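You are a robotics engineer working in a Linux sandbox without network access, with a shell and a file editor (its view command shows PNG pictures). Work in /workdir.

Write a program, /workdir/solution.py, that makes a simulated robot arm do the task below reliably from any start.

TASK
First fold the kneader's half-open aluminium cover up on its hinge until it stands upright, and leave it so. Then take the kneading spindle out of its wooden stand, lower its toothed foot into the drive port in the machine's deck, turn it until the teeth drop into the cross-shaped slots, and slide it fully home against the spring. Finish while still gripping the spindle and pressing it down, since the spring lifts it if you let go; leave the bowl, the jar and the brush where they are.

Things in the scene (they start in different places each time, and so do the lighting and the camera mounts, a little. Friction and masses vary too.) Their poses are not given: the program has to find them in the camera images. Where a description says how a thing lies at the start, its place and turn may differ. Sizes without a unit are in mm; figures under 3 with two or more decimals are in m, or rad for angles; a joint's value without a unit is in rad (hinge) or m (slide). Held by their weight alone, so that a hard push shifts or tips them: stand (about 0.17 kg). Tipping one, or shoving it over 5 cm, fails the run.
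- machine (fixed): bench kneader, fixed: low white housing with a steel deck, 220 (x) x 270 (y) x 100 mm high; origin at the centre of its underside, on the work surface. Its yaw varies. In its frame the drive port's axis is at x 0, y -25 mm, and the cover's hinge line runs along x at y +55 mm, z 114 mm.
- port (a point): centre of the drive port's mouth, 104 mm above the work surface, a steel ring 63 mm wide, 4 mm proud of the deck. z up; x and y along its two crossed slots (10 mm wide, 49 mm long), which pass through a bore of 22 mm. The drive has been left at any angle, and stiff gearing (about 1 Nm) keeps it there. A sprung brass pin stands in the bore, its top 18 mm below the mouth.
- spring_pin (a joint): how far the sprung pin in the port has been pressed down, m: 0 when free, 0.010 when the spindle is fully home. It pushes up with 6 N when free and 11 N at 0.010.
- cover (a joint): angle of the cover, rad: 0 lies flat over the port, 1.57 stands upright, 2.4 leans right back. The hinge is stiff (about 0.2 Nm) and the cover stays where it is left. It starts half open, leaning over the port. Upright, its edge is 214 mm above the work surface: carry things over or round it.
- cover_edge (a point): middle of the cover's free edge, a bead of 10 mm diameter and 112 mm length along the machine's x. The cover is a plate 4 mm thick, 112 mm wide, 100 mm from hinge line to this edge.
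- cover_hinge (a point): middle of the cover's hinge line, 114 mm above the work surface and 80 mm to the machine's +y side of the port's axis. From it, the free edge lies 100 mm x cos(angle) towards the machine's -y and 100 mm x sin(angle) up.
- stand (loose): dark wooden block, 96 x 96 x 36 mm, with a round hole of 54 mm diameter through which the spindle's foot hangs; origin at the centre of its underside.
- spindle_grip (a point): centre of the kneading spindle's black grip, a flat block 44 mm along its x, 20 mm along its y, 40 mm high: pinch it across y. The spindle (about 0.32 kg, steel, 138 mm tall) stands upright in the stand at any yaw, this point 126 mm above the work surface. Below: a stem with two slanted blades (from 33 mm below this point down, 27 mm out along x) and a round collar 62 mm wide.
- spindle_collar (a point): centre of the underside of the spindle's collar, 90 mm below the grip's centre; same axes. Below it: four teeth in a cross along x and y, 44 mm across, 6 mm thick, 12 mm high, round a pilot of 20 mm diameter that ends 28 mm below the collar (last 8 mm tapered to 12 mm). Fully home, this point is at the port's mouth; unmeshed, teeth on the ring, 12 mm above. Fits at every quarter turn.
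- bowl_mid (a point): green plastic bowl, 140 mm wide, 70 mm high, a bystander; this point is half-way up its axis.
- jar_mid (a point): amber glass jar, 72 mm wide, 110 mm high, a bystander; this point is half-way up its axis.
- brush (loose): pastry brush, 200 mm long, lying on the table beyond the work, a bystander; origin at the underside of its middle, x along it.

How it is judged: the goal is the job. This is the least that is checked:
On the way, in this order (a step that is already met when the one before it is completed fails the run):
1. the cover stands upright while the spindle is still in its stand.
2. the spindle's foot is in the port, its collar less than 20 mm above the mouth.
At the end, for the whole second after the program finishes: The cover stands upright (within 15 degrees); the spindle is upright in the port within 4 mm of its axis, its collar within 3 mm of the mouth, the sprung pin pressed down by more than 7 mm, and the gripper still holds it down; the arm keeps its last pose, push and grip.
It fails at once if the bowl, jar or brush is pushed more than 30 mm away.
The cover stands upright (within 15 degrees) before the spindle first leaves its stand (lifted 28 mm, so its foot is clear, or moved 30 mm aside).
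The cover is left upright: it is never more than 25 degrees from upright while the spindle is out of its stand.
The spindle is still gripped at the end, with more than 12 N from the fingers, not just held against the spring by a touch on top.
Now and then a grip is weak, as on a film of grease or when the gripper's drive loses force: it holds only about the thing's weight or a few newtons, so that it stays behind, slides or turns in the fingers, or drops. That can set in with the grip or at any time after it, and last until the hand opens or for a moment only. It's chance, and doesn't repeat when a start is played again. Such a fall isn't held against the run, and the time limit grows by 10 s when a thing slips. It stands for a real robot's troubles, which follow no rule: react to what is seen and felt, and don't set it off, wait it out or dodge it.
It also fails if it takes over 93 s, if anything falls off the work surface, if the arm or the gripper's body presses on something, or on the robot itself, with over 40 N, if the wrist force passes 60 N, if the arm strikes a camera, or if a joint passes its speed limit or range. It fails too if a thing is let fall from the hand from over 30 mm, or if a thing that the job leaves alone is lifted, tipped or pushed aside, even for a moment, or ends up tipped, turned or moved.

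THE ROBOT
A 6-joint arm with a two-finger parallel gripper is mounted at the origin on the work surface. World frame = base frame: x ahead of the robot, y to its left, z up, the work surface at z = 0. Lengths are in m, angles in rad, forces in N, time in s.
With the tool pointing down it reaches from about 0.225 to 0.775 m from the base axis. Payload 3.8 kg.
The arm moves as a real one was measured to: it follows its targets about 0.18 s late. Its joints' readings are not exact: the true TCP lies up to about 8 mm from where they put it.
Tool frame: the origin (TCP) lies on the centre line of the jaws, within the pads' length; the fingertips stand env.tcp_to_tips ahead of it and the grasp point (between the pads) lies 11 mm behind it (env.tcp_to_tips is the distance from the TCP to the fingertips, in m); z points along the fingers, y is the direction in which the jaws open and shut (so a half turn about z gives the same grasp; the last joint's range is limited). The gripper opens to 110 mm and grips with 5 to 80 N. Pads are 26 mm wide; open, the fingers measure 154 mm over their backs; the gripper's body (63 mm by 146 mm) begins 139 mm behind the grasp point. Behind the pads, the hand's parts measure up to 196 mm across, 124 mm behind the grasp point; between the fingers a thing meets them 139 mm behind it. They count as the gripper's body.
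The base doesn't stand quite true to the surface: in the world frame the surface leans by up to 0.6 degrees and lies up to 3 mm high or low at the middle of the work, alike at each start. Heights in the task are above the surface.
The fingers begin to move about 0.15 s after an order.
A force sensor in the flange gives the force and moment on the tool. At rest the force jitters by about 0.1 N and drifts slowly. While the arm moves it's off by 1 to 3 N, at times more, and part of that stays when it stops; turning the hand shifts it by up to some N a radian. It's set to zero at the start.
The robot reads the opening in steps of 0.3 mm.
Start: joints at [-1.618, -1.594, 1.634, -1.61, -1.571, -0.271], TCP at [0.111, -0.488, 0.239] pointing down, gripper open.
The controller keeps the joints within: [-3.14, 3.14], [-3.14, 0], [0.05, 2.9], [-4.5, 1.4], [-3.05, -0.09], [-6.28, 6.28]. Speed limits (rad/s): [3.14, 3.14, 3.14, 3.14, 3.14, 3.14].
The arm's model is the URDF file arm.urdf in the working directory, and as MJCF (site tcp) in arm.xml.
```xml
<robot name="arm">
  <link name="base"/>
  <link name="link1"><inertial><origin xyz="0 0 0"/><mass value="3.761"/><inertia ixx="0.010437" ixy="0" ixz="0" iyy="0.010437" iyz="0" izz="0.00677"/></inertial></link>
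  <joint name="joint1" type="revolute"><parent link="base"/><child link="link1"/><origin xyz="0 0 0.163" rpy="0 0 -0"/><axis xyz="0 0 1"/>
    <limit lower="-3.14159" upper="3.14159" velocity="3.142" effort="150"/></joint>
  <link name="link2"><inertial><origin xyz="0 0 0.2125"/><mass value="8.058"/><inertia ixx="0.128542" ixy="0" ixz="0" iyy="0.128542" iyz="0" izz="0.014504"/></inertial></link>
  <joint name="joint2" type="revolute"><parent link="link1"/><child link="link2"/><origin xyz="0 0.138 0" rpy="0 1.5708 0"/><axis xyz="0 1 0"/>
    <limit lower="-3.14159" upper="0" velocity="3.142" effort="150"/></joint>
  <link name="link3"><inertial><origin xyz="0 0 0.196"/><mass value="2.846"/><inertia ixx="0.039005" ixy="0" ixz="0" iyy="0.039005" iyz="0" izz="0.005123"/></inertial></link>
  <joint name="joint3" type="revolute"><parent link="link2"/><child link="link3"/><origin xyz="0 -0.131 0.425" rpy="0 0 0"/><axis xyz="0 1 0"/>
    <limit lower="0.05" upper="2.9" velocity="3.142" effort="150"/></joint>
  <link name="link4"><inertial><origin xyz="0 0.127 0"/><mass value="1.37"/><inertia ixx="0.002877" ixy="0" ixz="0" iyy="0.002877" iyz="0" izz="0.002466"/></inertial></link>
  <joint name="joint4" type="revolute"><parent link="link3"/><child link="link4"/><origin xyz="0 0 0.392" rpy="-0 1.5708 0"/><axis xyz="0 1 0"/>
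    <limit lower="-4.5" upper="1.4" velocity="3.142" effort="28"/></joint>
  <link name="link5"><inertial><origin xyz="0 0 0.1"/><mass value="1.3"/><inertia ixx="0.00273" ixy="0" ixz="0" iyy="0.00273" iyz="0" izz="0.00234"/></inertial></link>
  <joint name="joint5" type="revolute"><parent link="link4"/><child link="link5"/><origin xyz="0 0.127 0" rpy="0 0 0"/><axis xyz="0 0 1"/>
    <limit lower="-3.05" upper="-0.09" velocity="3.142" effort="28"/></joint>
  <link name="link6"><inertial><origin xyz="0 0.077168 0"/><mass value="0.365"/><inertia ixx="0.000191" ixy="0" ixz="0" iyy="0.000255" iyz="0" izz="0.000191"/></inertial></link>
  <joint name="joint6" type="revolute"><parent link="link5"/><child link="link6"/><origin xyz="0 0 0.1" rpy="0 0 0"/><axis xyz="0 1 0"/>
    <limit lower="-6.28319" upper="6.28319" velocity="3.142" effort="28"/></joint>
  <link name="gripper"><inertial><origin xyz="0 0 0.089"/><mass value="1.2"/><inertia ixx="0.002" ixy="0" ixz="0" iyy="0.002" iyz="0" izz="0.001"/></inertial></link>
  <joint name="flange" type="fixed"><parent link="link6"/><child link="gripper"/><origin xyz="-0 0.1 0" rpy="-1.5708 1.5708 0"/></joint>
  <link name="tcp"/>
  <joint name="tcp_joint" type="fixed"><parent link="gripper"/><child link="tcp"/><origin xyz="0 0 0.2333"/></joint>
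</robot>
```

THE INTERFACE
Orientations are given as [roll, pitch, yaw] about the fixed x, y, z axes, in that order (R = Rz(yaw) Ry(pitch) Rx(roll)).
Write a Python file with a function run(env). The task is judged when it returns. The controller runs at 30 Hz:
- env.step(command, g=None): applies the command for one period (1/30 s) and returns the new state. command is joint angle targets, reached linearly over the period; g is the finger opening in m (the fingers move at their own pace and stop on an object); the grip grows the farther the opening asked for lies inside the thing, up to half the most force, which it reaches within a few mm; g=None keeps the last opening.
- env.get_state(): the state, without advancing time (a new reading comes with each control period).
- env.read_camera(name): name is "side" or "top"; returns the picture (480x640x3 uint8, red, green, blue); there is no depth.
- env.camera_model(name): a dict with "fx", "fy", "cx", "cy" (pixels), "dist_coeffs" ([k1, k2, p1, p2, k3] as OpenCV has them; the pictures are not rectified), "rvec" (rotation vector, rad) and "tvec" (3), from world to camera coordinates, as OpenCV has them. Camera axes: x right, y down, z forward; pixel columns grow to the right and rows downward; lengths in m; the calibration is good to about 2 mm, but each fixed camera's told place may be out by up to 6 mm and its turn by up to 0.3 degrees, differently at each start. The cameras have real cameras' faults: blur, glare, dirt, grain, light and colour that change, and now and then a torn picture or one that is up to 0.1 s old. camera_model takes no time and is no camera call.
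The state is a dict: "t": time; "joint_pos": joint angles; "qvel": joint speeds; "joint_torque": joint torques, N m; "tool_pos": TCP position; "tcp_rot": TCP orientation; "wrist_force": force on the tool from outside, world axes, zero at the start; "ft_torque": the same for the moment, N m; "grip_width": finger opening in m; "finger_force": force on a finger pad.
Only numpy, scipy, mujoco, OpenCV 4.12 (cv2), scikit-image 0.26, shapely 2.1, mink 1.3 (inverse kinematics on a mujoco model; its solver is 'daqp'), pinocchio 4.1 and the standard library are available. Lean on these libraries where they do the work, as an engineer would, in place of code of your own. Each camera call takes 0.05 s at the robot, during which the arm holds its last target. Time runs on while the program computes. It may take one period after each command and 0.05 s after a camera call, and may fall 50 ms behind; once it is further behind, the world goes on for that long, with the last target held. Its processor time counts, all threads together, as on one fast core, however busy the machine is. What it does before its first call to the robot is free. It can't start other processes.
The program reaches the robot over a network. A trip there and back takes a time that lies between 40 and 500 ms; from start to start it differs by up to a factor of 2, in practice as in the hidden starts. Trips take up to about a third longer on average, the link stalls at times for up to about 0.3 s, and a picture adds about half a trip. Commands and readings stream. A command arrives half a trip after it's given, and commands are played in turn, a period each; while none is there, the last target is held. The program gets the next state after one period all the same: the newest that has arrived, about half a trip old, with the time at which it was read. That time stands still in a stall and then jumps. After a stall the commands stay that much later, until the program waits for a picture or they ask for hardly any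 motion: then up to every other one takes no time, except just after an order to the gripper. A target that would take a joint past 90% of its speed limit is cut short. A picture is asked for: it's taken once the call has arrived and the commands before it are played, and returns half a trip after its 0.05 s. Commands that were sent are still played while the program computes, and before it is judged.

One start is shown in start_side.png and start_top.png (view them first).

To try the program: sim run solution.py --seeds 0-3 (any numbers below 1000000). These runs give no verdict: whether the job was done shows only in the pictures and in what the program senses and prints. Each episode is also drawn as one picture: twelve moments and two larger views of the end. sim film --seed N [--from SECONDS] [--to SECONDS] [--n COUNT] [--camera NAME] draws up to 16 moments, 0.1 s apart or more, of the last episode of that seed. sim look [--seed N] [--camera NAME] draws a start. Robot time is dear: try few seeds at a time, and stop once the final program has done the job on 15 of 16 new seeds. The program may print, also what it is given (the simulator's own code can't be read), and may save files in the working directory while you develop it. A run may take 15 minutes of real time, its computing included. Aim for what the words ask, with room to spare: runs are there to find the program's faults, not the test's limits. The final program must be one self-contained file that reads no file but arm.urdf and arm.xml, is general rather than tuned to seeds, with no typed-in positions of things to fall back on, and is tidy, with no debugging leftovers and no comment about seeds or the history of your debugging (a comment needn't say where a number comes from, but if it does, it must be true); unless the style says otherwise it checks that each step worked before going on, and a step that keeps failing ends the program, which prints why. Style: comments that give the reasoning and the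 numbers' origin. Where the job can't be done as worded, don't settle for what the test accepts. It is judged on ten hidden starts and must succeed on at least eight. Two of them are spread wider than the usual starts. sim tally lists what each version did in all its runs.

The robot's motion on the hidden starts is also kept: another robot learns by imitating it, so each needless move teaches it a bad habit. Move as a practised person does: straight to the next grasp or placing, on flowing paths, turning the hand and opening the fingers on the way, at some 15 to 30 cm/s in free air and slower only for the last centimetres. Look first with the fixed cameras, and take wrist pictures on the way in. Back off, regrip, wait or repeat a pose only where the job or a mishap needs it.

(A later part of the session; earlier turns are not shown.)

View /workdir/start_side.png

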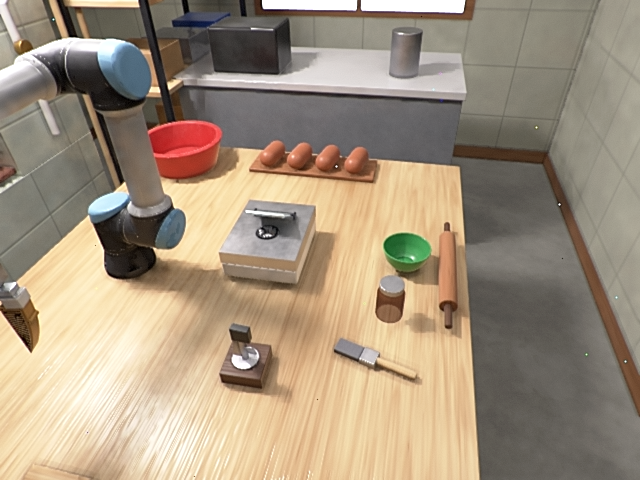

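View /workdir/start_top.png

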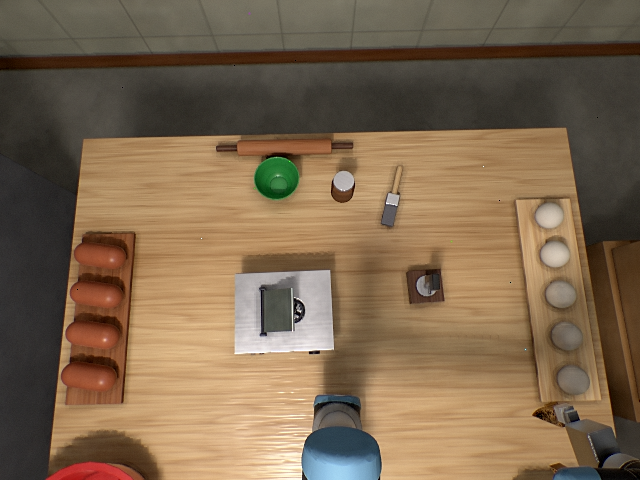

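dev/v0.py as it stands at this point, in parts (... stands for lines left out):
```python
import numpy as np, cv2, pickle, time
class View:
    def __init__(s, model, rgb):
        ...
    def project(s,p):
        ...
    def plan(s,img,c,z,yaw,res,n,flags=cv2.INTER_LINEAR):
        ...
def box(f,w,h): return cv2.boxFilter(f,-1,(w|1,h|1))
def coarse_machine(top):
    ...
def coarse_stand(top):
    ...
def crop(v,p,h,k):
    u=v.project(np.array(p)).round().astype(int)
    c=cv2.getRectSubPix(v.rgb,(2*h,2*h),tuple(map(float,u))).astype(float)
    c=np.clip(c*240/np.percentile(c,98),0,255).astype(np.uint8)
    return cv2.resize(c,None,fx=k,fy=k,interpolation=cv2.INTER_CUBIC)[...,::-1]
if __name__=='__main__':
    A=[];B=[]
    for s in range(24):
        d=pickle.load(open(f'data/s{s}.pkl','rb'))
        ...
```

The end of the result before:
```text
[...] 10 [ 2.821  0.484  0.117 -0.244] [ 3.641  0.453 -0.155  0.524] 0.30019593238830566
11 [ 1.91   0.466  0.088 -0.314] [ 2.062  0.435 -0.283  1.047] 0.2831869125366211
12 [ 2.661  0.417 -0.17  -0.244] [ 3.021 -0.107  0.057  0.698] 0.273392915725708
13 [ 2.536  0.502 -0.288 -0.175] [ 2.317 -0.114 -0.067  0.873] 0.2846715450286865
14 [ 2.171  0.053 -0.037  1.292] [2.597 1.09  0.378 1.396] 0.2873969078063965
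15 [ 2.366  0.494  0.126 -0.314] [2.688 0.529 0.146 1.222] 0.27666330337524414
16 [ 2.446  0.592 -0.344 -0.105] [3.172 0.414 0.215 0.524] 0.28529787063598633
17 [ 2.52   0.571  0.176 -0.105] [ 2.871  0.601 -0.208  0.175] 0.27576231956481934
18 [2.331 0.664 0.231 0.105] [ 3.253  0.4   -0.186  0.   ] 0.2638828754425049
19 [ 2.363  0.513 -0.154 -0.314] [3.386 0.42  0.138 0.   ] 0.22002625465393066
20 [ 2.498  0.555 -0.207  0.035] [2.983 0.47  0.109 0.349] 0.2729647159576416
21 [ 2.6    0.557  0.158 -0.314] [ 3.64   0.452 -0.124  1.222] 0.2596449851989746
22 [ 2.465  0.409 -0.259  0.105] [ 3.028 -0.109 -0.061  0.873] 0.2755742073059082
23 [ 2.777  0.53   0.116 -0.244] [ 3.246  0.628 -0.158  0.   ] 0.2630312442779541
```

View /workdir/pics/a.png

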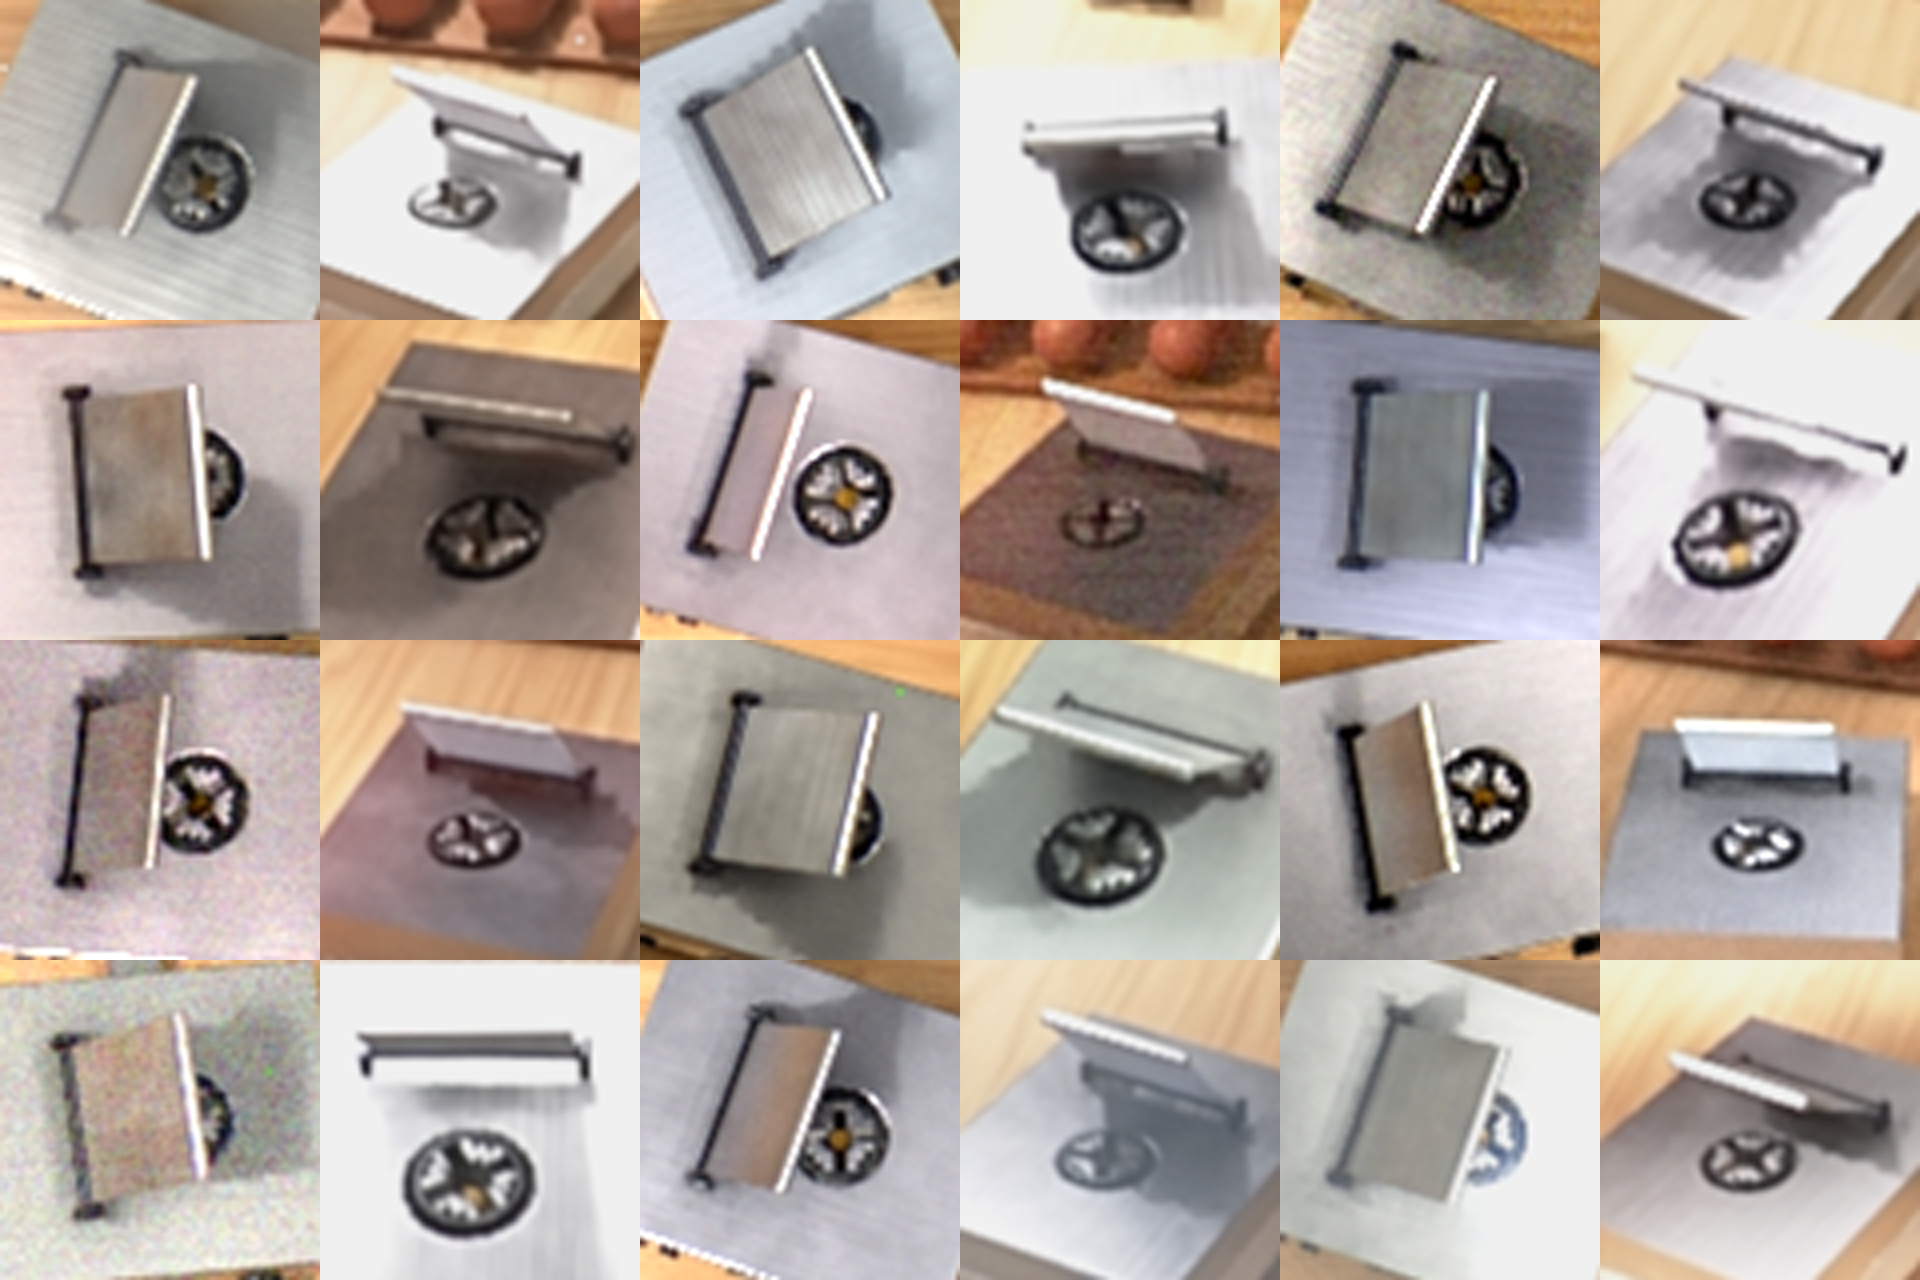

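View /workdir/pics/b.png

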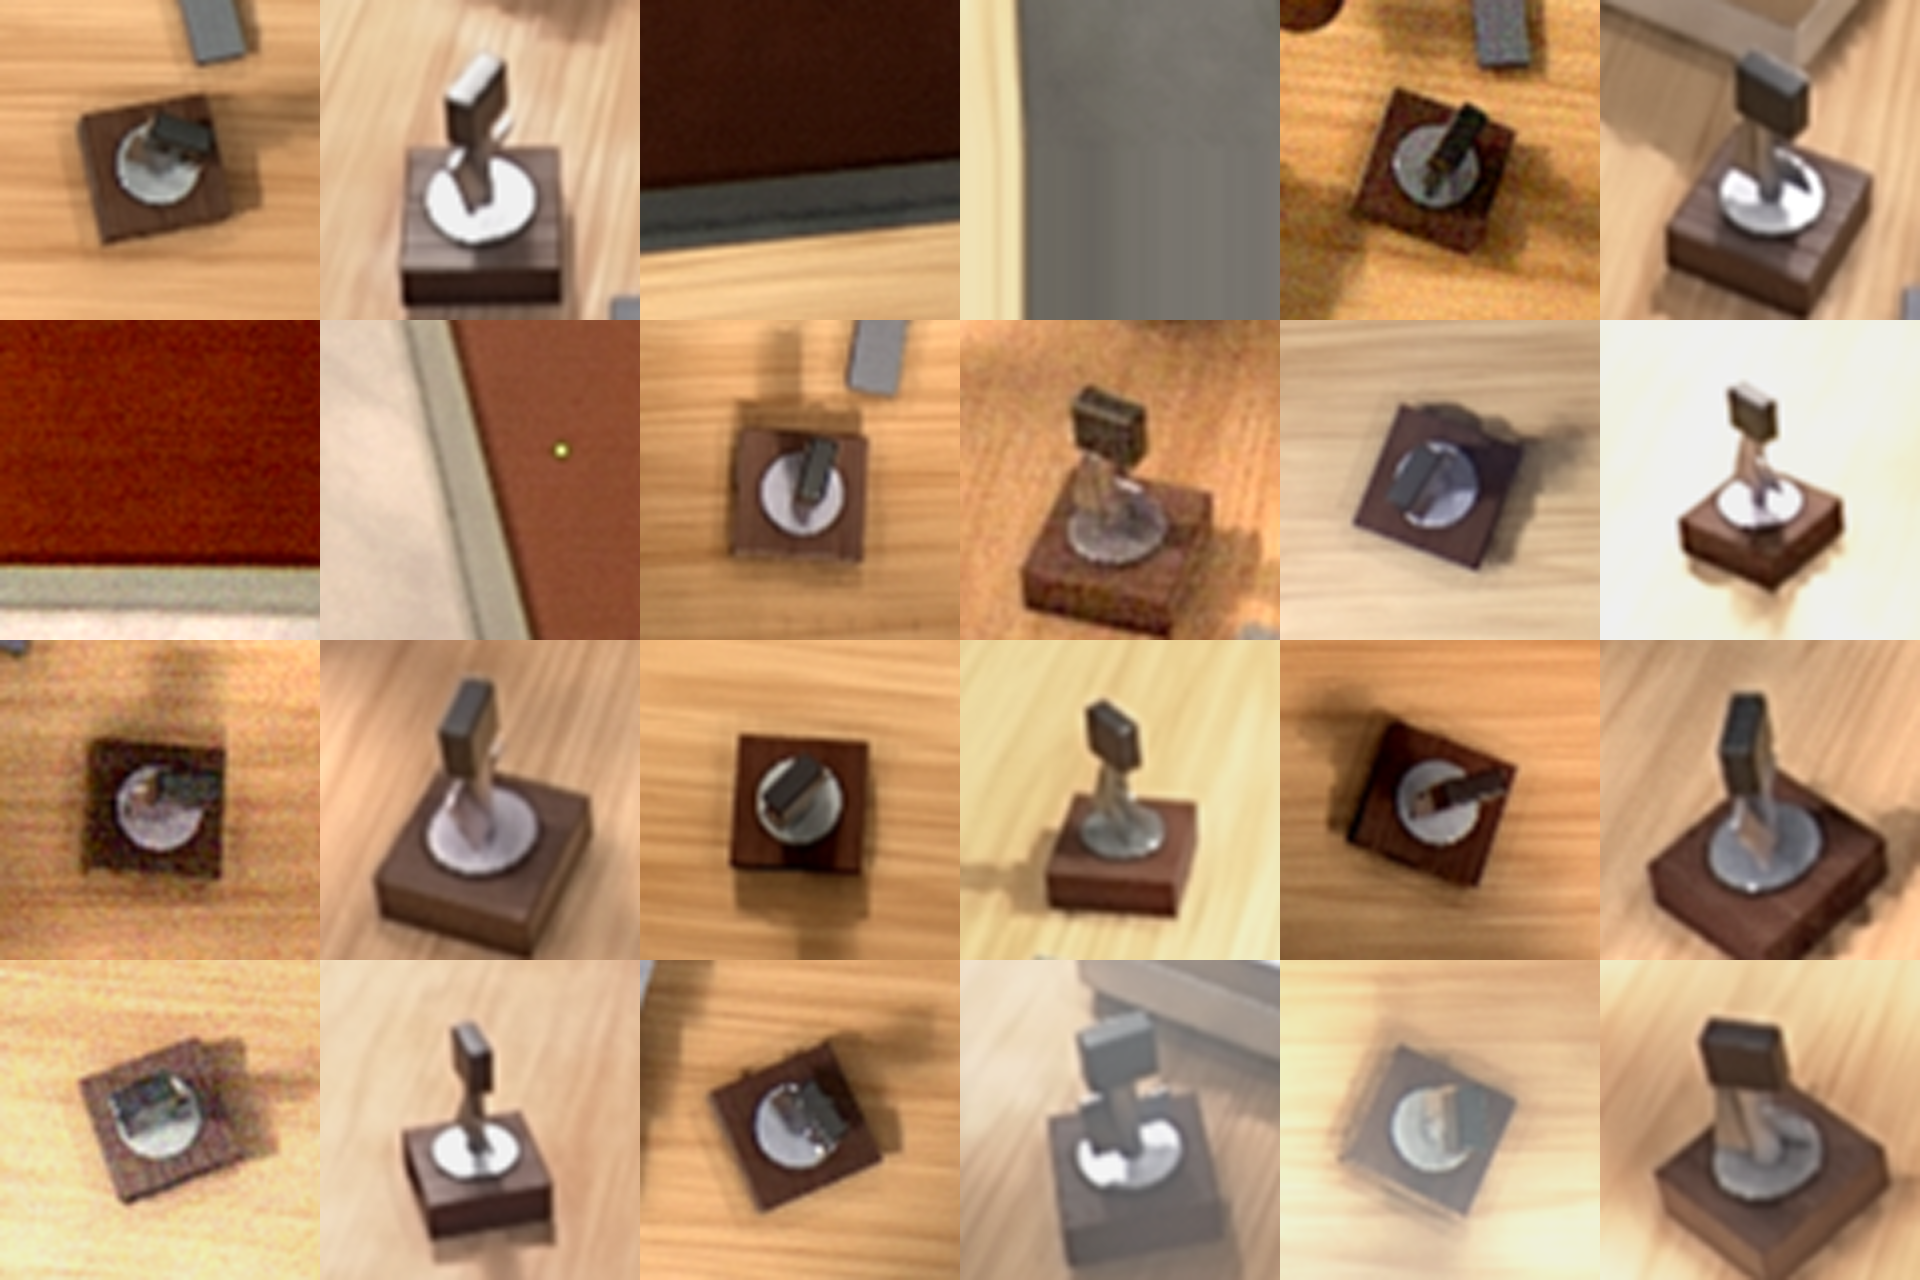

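```bash
cd /workdir; cat > dev/vis.py <<'E'
import cv2
import numpy as np
from scipy.ndimage import maximum_filter
from scipy.optimize import minimize

cv2.setNumThreads(1)
DECK = (0.220, 0.270, 0.100)
PORT_Y, PORT_Z, RING_R = -0.025, 0.104, 0.0315
HINGE_Y, HINGE_Z = 0.055, 0.114
COVER_LEN, COVER_HALF, BEAD_R = 0.100, 0.056, 0.005
STAND = (0.096, 0.096, 0.036)
GRIP = (0.044, 0.020, 0.040)
GRIP_Z = 0.126
COLLAR_R, COLLAR_DROP = 0.031, 0.090
COLLAR_T = 0.005
REACH = (0.225, 0.775)

def rot2(yaw):
    return np.array([[np.cos(yaw), -np.sin(yaw)], [np.sin(yaw), np.cos(yaw)]])

def place(points, poses):
    """points (..., 3) in a thing's frame -> world, for each pose row (x, y, yaw)."""
    x, y, yaw = np.atleast_2d(poses).T.reshape(3, -1, *[1] * (points.ndim - 1))
    c, s = np.cos(yaw), np.sin(yaw)
    px, py, pz = np.moveaxis(points, -1, 0)
    return np.stack([x + c * px - s * py, y + s * px + c * py, pz + 0 * x], -1)

def chain(points):
    return np.stack([points[:-1], points[1:]], 1)

def circle(r, z, n=16, y=0.0):
    a = np.linspace(0, 2 * np.pi, n + 1)
    r = r / (1 - (2 / 3) * (1 - np.cos(np.pi / n)))
    return chain(np.c_[r * np.cos(a), y + r * np.sin(a), np.full(n + 1, z)])

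def rectangle(w, l, z, pieces=1):
    c = np.array([[-w, -l], [w, -l], [w, l], [-w, l], [-w, -l]]) / 2
    t = np.linspace(0, 4, 4 * pieces + 1)
    return chain(np.c_[np.interp(t, range(5), c[:, 0]), np.interp(t, range(5), c[:, 1]), np.full(len(t), z)])

class View:
    def __init__(self, model, rgb):
        K = np.array([[model['fx'], 0, model['cx']], [0, model['fy'], model['cy']], [0, 0, 1.]])
        R = cv2.Rodrigues(np.asarray(model['rvec'], float))[0]
        t = np.asarray(model['tvec'], float)
        self.P = K @ np.c_[R, t]
        self.eye = -R.T @ t
        dist = np.asarray(model['dist_coeffs'], float)
        if dist.any():
            maps = cv2.initUndistortRectifyMap(K, dist, None, K, rgb.shape[1::-1], cv2.CV_32FC1)
            rgb = cv2.remap(rgb, *maps, cv2.INTER_CUBIC, borderMode=cv2.BORDER_REPLICATE)
        self.rgb = rgb
        self.img = cv2.GaussianBlur(np.sqrt(rgb.astype(np.float32) / 255), (0, 0), 0.7)

    def project(self, p):
        h = p @ self.P[:, :3].T + self.P[:, 3]
        return h[..., :2] / h[..., 2:]

    def sample(self, uv):
        m = uv.reshape(len(uv), -1, 2).astype(np.float32)
        return cv2.remap(self.img, m, None, cv2.INTER_LINEAR, borderMode=cv2.BORDER_REPLICATE).reshape(*uv.shape[:-1], 3)

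    def contrast(self, segs, k=4, gap=0.9):
        """colour left of each segment less colour right of it, and length in px"""
        uv = self.project(segs)
        a, d = uv[..., 0, :], uv[..., 1, :] - uv[..., 0, :]
        length = np.linalg.norm(d, axis=-1)
        left = (d[..., ::-1] * (gap, -gap) / np.maximum(length, 1e-6)[..., None])[..., None, :]
        pts = a[..., None, :] + d[..., None, :] * ((np.arange(k) + 0.5) / k)[:, None]
        return (self.sample(pts + left) - self.sample(pts - left)).mean(-2), length

    def edges(self, segs, k=4, sign=0):
        c, length = self.contrast(segs, k)
        c = np.sqrt((c * c).mean(-1)) if sign == 0 else sign * c.mean(-1)
        return length * c / np.sqrt(np.abs(c) + 0.02)

    def plan(self, img, centre, z, yaw, res, n):
        A = np.zeros((4, 3))
        A[:2, :2] = res * rot2(yaw)
        A[:2, 2] = centre - A[:2, :2] @ np.full(2, (n - 1) / 2)
        A[2:, 2] = z, 1
        return cv2.warpPerspective(img, self.P @ A, (n, n), flags=cv2.INTER_LINEAR | cv2.WARP_INVERSE_MAP, borderMode=cv2.BORDER_REPLICATE), A

def grid(centre, half, count):
    axes = [c + np.linspace(-h, h, n) if n > 1 else [c] for c, h, n in zip(centre, half, count)]
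    return np.stack(np.meshgrid(*axes, indexing='ij'), -1).reshape(-1, len(axes))

def maximise(score, centre, half, count, rounds=4):
    half = np.array(half, float); count = np.array(count)
    for _ in range(rounds):
        cand = grid(centre, half, count)
        s = score(cand)
        centre = cand[s.argmax()]
        half = np.where(count > 3, 1.4 * half / np.maximum(count - 1, 1), 0.55 * half)
        count = np.minimum(count, 3)
    return centre, s.max()

def rectangles(top, feature, size, res, yaws, keep):
    n = int(1.1 / res); centre = np.array([0.5, 0.0])
    w, l = (int(round(s / 2 / res)) for s in size[:2])
    found = []
    for yaw in yaws:
        im, A = top.plan(feature, centre, size[2], yaw, res, n)
        gx = cv2.blur(np.roll(im, -1, 1) - np.roll(im, 1, 1), (1, 2 * l - 3))
        gy = cv2.blur(np.roll(im, -1, 0) - np.roll(im, 1, 0), (2 * w - 3, 1))
        sides = np.stack([np.roll(gx, w, 1), -np.roll(gx, -w, 1), np.roll(gy, l, 0), -np.roll(gy, -l, 0)])
        score = np.sqrt(np.maximum(sides, 0)).sum(0)
        j, i = np.nonzero((score == cv2.dilate(score, np.ones((15, 15)))) & (score > 0.4 * score.max()))
        xy = np.c_[i, j, np.ones(len(i))] @ A[:2].T
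        found.append(np.c_[xy, np.full(len(i), yaw), score[j, i]])
    found = np.vstack(found)
    r = np.hypot(*found[:, :2].T)
    found = found[(r > REACH[0]) & (r < REACH[1] + 0.05) & (found[:, 0] > 0.15)]
    out = []
    while len(found) and len(out) < keep:
        out.append(found[found[:, 3].argmax(), :3])
        found = found[np.hypot(*(found[:, :2] - out[-1][:2]).T) > 0.04]
    return out

DECK_EDGES = rectangle(*DECK, pieces=3)
RING = circle(RING_R, PORT_Z - 0.002, 12, PORT_Y)
HINGE = np.array([[-COVER_HALF, HINGE_Y, HINGE_Z], [COVER_HALF, HINGE_Y, HINGE_Z]])

def ridge(view, segs, gap):
    uv = view.project(segs)
    a, d = uv[..., 0, :], uv[..., 1, :] - uv[..., 0, :]
    length = np.linalg.norm(d, axis=-1)
    left = (d[..., ::-1] * (gap, -gap) / length[..., None])[..., None, :]
    pts = a[..., None, :] + d[..., None, :] * np.linspace(0.05, 0.95, 12)[:, None]
    mid, l, r = (view.sample(pts + k * left).mean((-1, -2)) for k in (0, 1, -1))
    c = np.stack([mid - l, mid - r])
    return length * (c / np.sqrt(np.abs(c) + 0.02)).mean(0)

def machine_score(view, poses, ring=True):
    s = view.edges(place(DECK_EDGES, poses), 8).sum(-1)
    if ring:
        s = s + 2 * view.edges(place(RING, poses), 3, -1).sum(-1)
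    return s

def find_machine(top, side):
    blue = np.log(top.img[..., 2] + 0.1) - np.log(top.img[..., 0] + 0.1)
    best = None
    for guess in rectangles(top, cv2.GaussianBlur(blue, (0, 0), 1.2), DECK, 0.006, np.radians(np.arange(-90, 90, 5)), 2):
        pose, s = maximise(lambda p: machine_score(top, p, False), guess, (0.005, 0.005, 0.05), (5, 5, 5), 6)
        both = np.array([pose, pose + (0, 0, np.pi)])
        pose = both[ridge(top, place(HINGE, both), 3).argmin()]
        pose2, s2 = maximise(lambda p: machine_score(side, p), pose, (0.018, 0.028, 0), (15, 15, 1), 2)
        if best is None or s + s2 > best[0]:
            best = s + s2, pose, pose2
    s, pose, pose2 = best
    pose2, s2 = maximise(lambda p: machine_score(side, p), pose2, (0.002, 0.003, 0.01), (3, 3, 3), 5)
    return {'top': pose, 'side': pose2}, (s - s2, s2)

def cover_scores(view, pose, angles):
    n = len(angles)
    def at(x, r):
        return np.c_[np.full(n, x), HINGE_Y - r * np.cos(angles), HINGE_Z + r * np.sin(angles)]
    h = COVER_HALF
    bead = np.stack([at(-h, COVER_LEN), at(h, COVER_LEN)], 1)
    flanks = np.stack([np.stack([at(x, r), at(x, r + 0.045)], 1) for x in (-h, h) for r in (0.01, 0.055)], 1)
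    bead, flanks = place(bead, pose)[0], place(flanks, pose)[0]
    return ridge(view, bead, 2.5), view.edges(flanks, 6).sum(-1)

def cover_angle(views, machine):
    angles = np.arange(0.1, 2.4, 0.01)
    total = 0
    for name, view in views.items():
        b, f = cover_scores(view, machine[name], angles)
        total = total + b + 0.5 * f
    return angles[total.argmax()], total.max()

def box_edges(size, z):
    """12 edges of a box and the normals of the two faces that meet in each"""
    segs, normals = [], []
    for k in range(3):
        i, j = (k + 1) % 3, (k + 2) % 3
        e = np.eye(3)
        for a in (-1, 1):
            for b in (-1, 1):
                segs.append([(a * e[i] + b * e[j] + t * e[k]) * size / 2 + (0, 0, z) for t in (-1, 1)])
                normals.append([a * e[i], b * e[j]])
    return np.array(segs), np.array(normals)

def box_score(view, box, poses):
    segs = place(box[0], poses)
    normals = place(box[1], np.atleast_2d(poses) * (0, 0, 1))
    seen = ((view.eye - segs[..., :1, :]) * normals).sum(-1) > 0
    weight = np.array([0, 1, 0.3])[seen.sum(-1)]
    return (weight * view.edges(segs, 5)).sum(-1)

GRIP_BOX = box_edges(np.array(GRIP), GRIP_Z)
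STAND_BOX = box_edges(np.array(STAND), STAND[2] / 2)
COLLAR = circle(COLLAR_R, STAND[2] + COLLAR_T, 12)

def collar_score(view, poses):
    return view.edges(place(COLLAR, poses), 3, 1).sum(-1)

def find_spindle(top, side):
    best = None
    dark = -np.log(cv2.GaussianBlur(top.img[..., 1], (0, 0), 1) + 0.1)
    for guess in rectangles(top, dark, STAND, 0.006, np.radians(np.arange(0, 90, 10)), 4):
        pose, s = maximise(lambda p: box_score(top, STAND_BOX, p) + collar_score(top, p), guess, (0.006, 0.006, 0.1), (5, 5, 3), 3)
        pose2, s2 = maximise(lambda p: box_score(side, STAND_BOX, p) + collar_score(side, p), pose, (0.018, 0.028, 0), (11, 11, 1), 3)
        if best is None or s + s2 > best[0]:
            best = s + s2, pose, pose2
        print('   ', guess.round(3), round(s,1), round(s2,1)) if DEBUG else 0
    stand = dict(zip(('top', 'side'), best[1:]))
    views = {'top': top, 'side': side}
    spot = {n: maximise(lambda p: collar_score(v, p), stand[n], (0.006, 0.006, 0), (7, 7, 1))[0] for n, v in views.items()}
    yaws = np.radians(np.arange(0, 180, 5))
    total = 0
    for n, v in views.items():
        cand = grid((*spot[n][:2], yaws.mean()), (0.0015, 0.0015, np.ptp(yaws) / 2), (3, 3, len(yaws)))
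        total = total + box_score(v, GRIP_BOX, cand).reshape(9, -1).max(0)
    yaw = yaws[total.argmax()]
    out = {n: maximise(lambda p: collar_score(v, p) + box_score(v, GRIP_BOX, p), (*spot[n][:2], yaw), (0.0015, 0.0015, 0.06), (3, 3, 3))[0] for n, v in views.items()}
    return out, stand, best[0], total

def slot_wave(view, pose):
    a = np.linspace(0, 2 * np.pi, 48, endpoint=False)
    r = np.linspace(0.014, 0.023, 5)[:, None]
    c = place(np.array([[0, PORT_Y, PORT_Z]]), pose)[0, 0]
    pts = c + np.stack([r * np.cos(a), r * np.sin(a), 0 * r * a], -1)
    f = view.sample(view.project(pts)).mean((0, 2))
    return -(f * np.exp(4j * a)).mean()
DEBUG=False
E
cat > dev/t1.py <<'E'
import sys,pickle,time; sys.path.insert(0,'dev')
from vis import *
import vis
def crop(v,p,h,k,segs=()):
    u=v.project(np.array(p)).round()
    c=cv2.getRectSubPix(v.rgb,(2*h+1,2*h+1),tuple(map(float,u))).astype(float)
    c=np.clip(c*240/np.percentile(c,98),0,255).astype(np.uint8)
    c=cv2.resize(c,None,fx=k,fy=k,interpolation=cv2.INTER_CUBIC)[...,::-1].copy()
    for S in segs:
        for a,b in ((v.project(S.reshape(-1,2,3))-u+h+.5)*k-.5):
            cv2.line(c,tuple((a*16).astype(int).tolist()),tuple((b*16).astype(int).tolist()),(0,255,0),1,cv2.LINE_AA,4)
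    return c
def bead(th): return np.array([[x,HINGE_Y-.1*np.cos(th),HINGE_Z+.1*np.sin(th)] for x in (-.056,.056)])
if __name__=='__main__':
  A=[];B=[]
  for s in range(24):
    d=pickle.load(open(f'data/s{s}.pkl','rb'))
    t=time.time()
    V={n:View(d['cams'][n],d['im'][n][0]) for n in ('top','side')}
    m,ms=find_machine(V['top'],V['side']); t1=time.time()
    th,cs=cover_angle(V,m); ths=[cover_angle({n:V[n]},m)[0] for n in V]
    sp,st,ss,tot=find_spindle(V['top'],V['side'])
    w=[slot_wave(V[n],m[n]) for n in V]
    print(s,m['top'].round(3),((m['side']-m['top'])*1e3).round(1),np.round(ms),'cov %.2f %.0f'%(th,cs),np.round(ths,2),'| sp',sp['top'].round(3),((sp['side']-sp['top'])*1e3).round(1),'%.0f'%ss,((sp['top']-st['top'])[:2]*1e3).round(1),'| slot',np.degrees(np.angle(w)/4).round(),np.abs(w).round(3),'t %.2f %.2f'%(t1-t,time.time()-t1))
    A.append(np.hstack([crop(V[n],[*m[n][:2],.11],55,3,[place(x,m[n]) for x in (DECK_EDGES,RING,HINGE,bead(th))]) for n in V]))
    B.append(np.hstack([crop(V[n],[*sp[n][:2],.08],32,5,[place(x,sp[n]) for x in (COLLAR,GRIP_BOX[0])]) for n in V]))
  for n,L in (('a',A),('b',B)):
    for k in (0,1): cv2.imwrite(f'pics/{n}{k}.png',np.vstack([np.hstack(L[12*k+i*3:12*k+i*3+3]) for i in range(4)]))
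E
OMP_NUM_THREADS=1 OPENBLAS_NUM_THREADS=1 python dev/t1.py
```

View /workdir/pics/a0.png

View /workdir/pics/b1.png

```text
0 [ 0.522  0.241 -0.341] [-2.9 -9.4  0. ] [ 97. 105.] cov 0.86 27 [0.85 0.9 ] | sp [ 0.59  -0.182  1.363] [-1.4 -2.  33. ] 156 [ 0.9 -0.3] | slot [32. 30.] [0.013 0.032] t 0.30 0.20
1 [ 0.526 -0.117  0.315] [  3.3 -16.2  10.7] [ 92. 110.] cov 0.69 31 [0.63 0.7 ] | sp [0.42  0.251 2.652] [   5.4  -12.7 -191.1] 119 [-1.  -0.5] | slot [25. 43.] [0.003 0.053] t 0.23 0.17
2 [ 0.537  0.128 -0.289] [ 5.  -0.6 -2.3] [105. 120.] cov 0.76 41 [0.75 0.77] | sp [ 0.616 -0.158  2.67 ] [ 4.6  3.9 53.3] 168 [-0.4  0.3] | slot [-9. -0.] [0.014 0.06 ] t 0.22 0.17
3 [ 0.418 -0.2    0.057] [ 6.4  3.3 -1.4] [ 85. 166.] cov 0.87 46 [0.87 0.88] | sp [0.387 0.178 2.898] [   8.8   -0.6 -139.3] 138 [ 0.2 -1.2] | slot [-42.  15.] [0.02  0.051] t 0.23 0.17
4 [ 0.487  0.275 -0.294] [  3.2 -10.8   0.7] [95. 82.] cov 0.95 38 [0.94 0.97] | sp [ 0.552 -0.122  2.79 ] [   3.    -7.1 -206. ] 122 [-0.9 -1.7] | slot [7. 9.] [0.044 0.038] t 0.20 0.14
5 [ 0.413 -0.268 -0.16 ] [-0.8 -5.9  1.6] [100. 146.] cov 0.84 32 [0.88 0.82] | sp [0.418 0.203 2.477] [  -3.3   -4.2 -191.1] 146 [1.3 2.7] | slot [31. 31.] [0.004 0.068] t 0.23 0.17
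6 [ 0.504  0.163 -0.087] [ 5.1 -0.3  3.8] [108.  88.] cov 0.91 28 [0.88 0.93] | sp [ 0.506 -0.23   1.537] [ 1.2  6.2 96.3] 175 [-1.   0.2] | slot [36. 36.] [0.069 0.05 ] t 0.28 0.19
7 [ 0.548 -0.264 -0.188] [-1.5  1.2 -4.1] [ 83. 172.] cov 0.78 49 [0.77 0.78] | sp [0.461 0.091 2.441] [  -0.7    0.5 -153. ] 171 [0.3 0. ] | slot [-15. -16.] [0.02  0.059] t 0.22 0.18
8 [0.469 0.205 0.197] [ 3.1 -8.7 -1.7] [103.  73.] cov 0.89 37 [0.88 0.91] | sp [ 0.453 -0.274  1.876] [ 0.1 -2.4 -1.1] 179 [1.3 0.2] | slot [-15. -14.] [0.079 0.039] t 0.26 0.17
9 [ 0.606 -0.256  0.193] [-8.8 -4.2  7.6] [ 96. 182.] cov 0.96 36 [0.96 0.96] | sp [0.513 0.177 2.216] [  -8.1   -3.2 -171.1] 137 [-2.2 -0.3] | slot [-44.  41.] [0.016 0.085] t 0.17 0.12
10 [ 0.483  0.115 -0.249] [1.8 3.  6.9] [112.  92.] cov 0.90 31 [0.88 0.93] | sp [ 0.452 -0.158  0.819] [   2.3    5.6 -222.3] 137 [-0.3  0. ] | slot [10.  6.] [0.037 0.021] t 0.18 0.12
11 [ 0.465  0.086 -0.33 ] [ 5.6 -2.2  9.3] [ 95. 100.] cov 0.62 39 [0.61 0.63] | sp [ 0.431 -0.285 -0.023] [ 6.9 -1.2 -4. ] 129 [-1.1  0.4] | slot [ 42. -38.] [0.029 0.053] t 0.24 0.19
12 [ 0.416 -0.172 -0.227] [-0.8 -8.4  4.1] [155. 138.] cov 0.72 42 [0.68 0.74] | sp [ 0.434 -0.182  0.791] [   6.6   44.5 -117.8] 81 [-7.3 -5.9] | slot [-18. -34.] [0.033 0.066] t 0.25 0.21
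13 [ 0.502 -0.288 -0.169] [-6.3 -5.  -2.1] [105. 167.] cov 0.90 44 [0.89 0.91] | sp [0.557 0.264 1.391] [ -7.5  -4.7 194.2] 125 [-1.1  0.3] | slot [-14. -15.] [0.013 0.056] t 0.26 0.18
14 [ 0.587 -0.291  0.259] [  0.6 -13.4  -1.7] [132. 125.] cov 0.72 41 [0.66 0.72] | sp [0.64  0.223 0.848] [ -0.5 -16.3 146. ] 117 [1.3 0.7] | slot [-30.  35.] [0.003 0.072] t 0.20 0.14
15 [ 0.495  0.124 -0.322] [ 1.5 -6.6  4.5] [147.  78.] cov 0.58 38 [0.56 0.59] | sp [ 0.563 -0.35   2.815] [ -0.2  -1.2 -46.3] 188 [ 1.6 -1.4] | slot [23. 21.] [0.053 0.048] t 0.20 0.15
16 [ 0.591 -0.346 -0.103] [  8.4  -3.3 -14.1] [121. 169.] cov 0.93 52 [0.91 0.94] | sp [0.412 0.213 2.616] [   7.9   -3.4 -134.9] 124 [-0.7 -1.6] | slot [-0. 11.] [0.042 0.085] t 0.24 0.18
17 [ 0.571  0.178 -0.094] [ 4.8 -8.9  5.5] [ 92. 115.] cov 0.92 34 [0.9  0.94] | sp [ 0.605 -0.209  2.108] [   6.7   -6.1 -126. ] 119 [ 0.8 -0.6] | slot [29. 34.] [0.011 0.017] t 0.26 0.18
18 [0.661 0.232 0.101] [2.  1.7 4.6] [109.  70.] cov 0.86 26 [0.84 1.34] | sp [ 0.403 -0.19   0.55 ] [-1.6  4.   1.1] 144 [ 0.3 -0.7] | slot [28. 27.] [0.064 0.037] t 0.20 0.17
19 [ 0.511 -0.152 -0.299] [ -0.1 -10.6  -8.3] [120. 157.] cov 0.84 49 [0.82 0.84] | sp [0.42  0.139 3.027] [ -1.8  -8.5 -94.1] 132 [ 0.2 -0.6] | slot [17. -8.] [0.025 0.091] t 0.22 0.18
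20 [ 0.556 -0.209  0.017] [ 2.6 -4.7  4.5] [116. 124.] cov 0.58 44 [0.55 0.59] | sp [0.47  0.105 2.953] [  3.8  -6.1 101.2] 133 [-0.6 -0.3] | slot [-41. -35.] [0.004 0.067] t 0.24 0.17
21 [ 0.554  0.159 -0.291] [ -5.5 -14.4  -0.8] [146. 102.] cov 0.92 31 [0.9  0.92] | sp [ 0.456 -0.122  1.352] [ -7.7  -9.5 -34.1] 170 [1.6 0.2] | slot [-41. -41.] [0.051 0.034] t 0.22 0.17
22 [ 0.41  -0.257  0.106] [ 2.1  2.4 -3.9] [ 96. 157.] cov 0.67 36 [0.63 0.67] | sp [0.213 0.648 1.005] [ 16.6  -6.9 -44. ] 41 [3.7 8.3] | slot [-45.  -9.] [0.003 0.059] t 0.23 0.18
23 [ 0.53   0.117 -0.277] [-5.3 -4.3 10.9] [132.  96.] cov 0.68 43 [0.67 0.69] | sp [ 0.631 -0.163  1.7  ] [ -3.8  -0.4 105.2] 177 [ 0.6 -1.9] | slot [-19. -18.] [0.078 0.038] t 0.23 0.17
```

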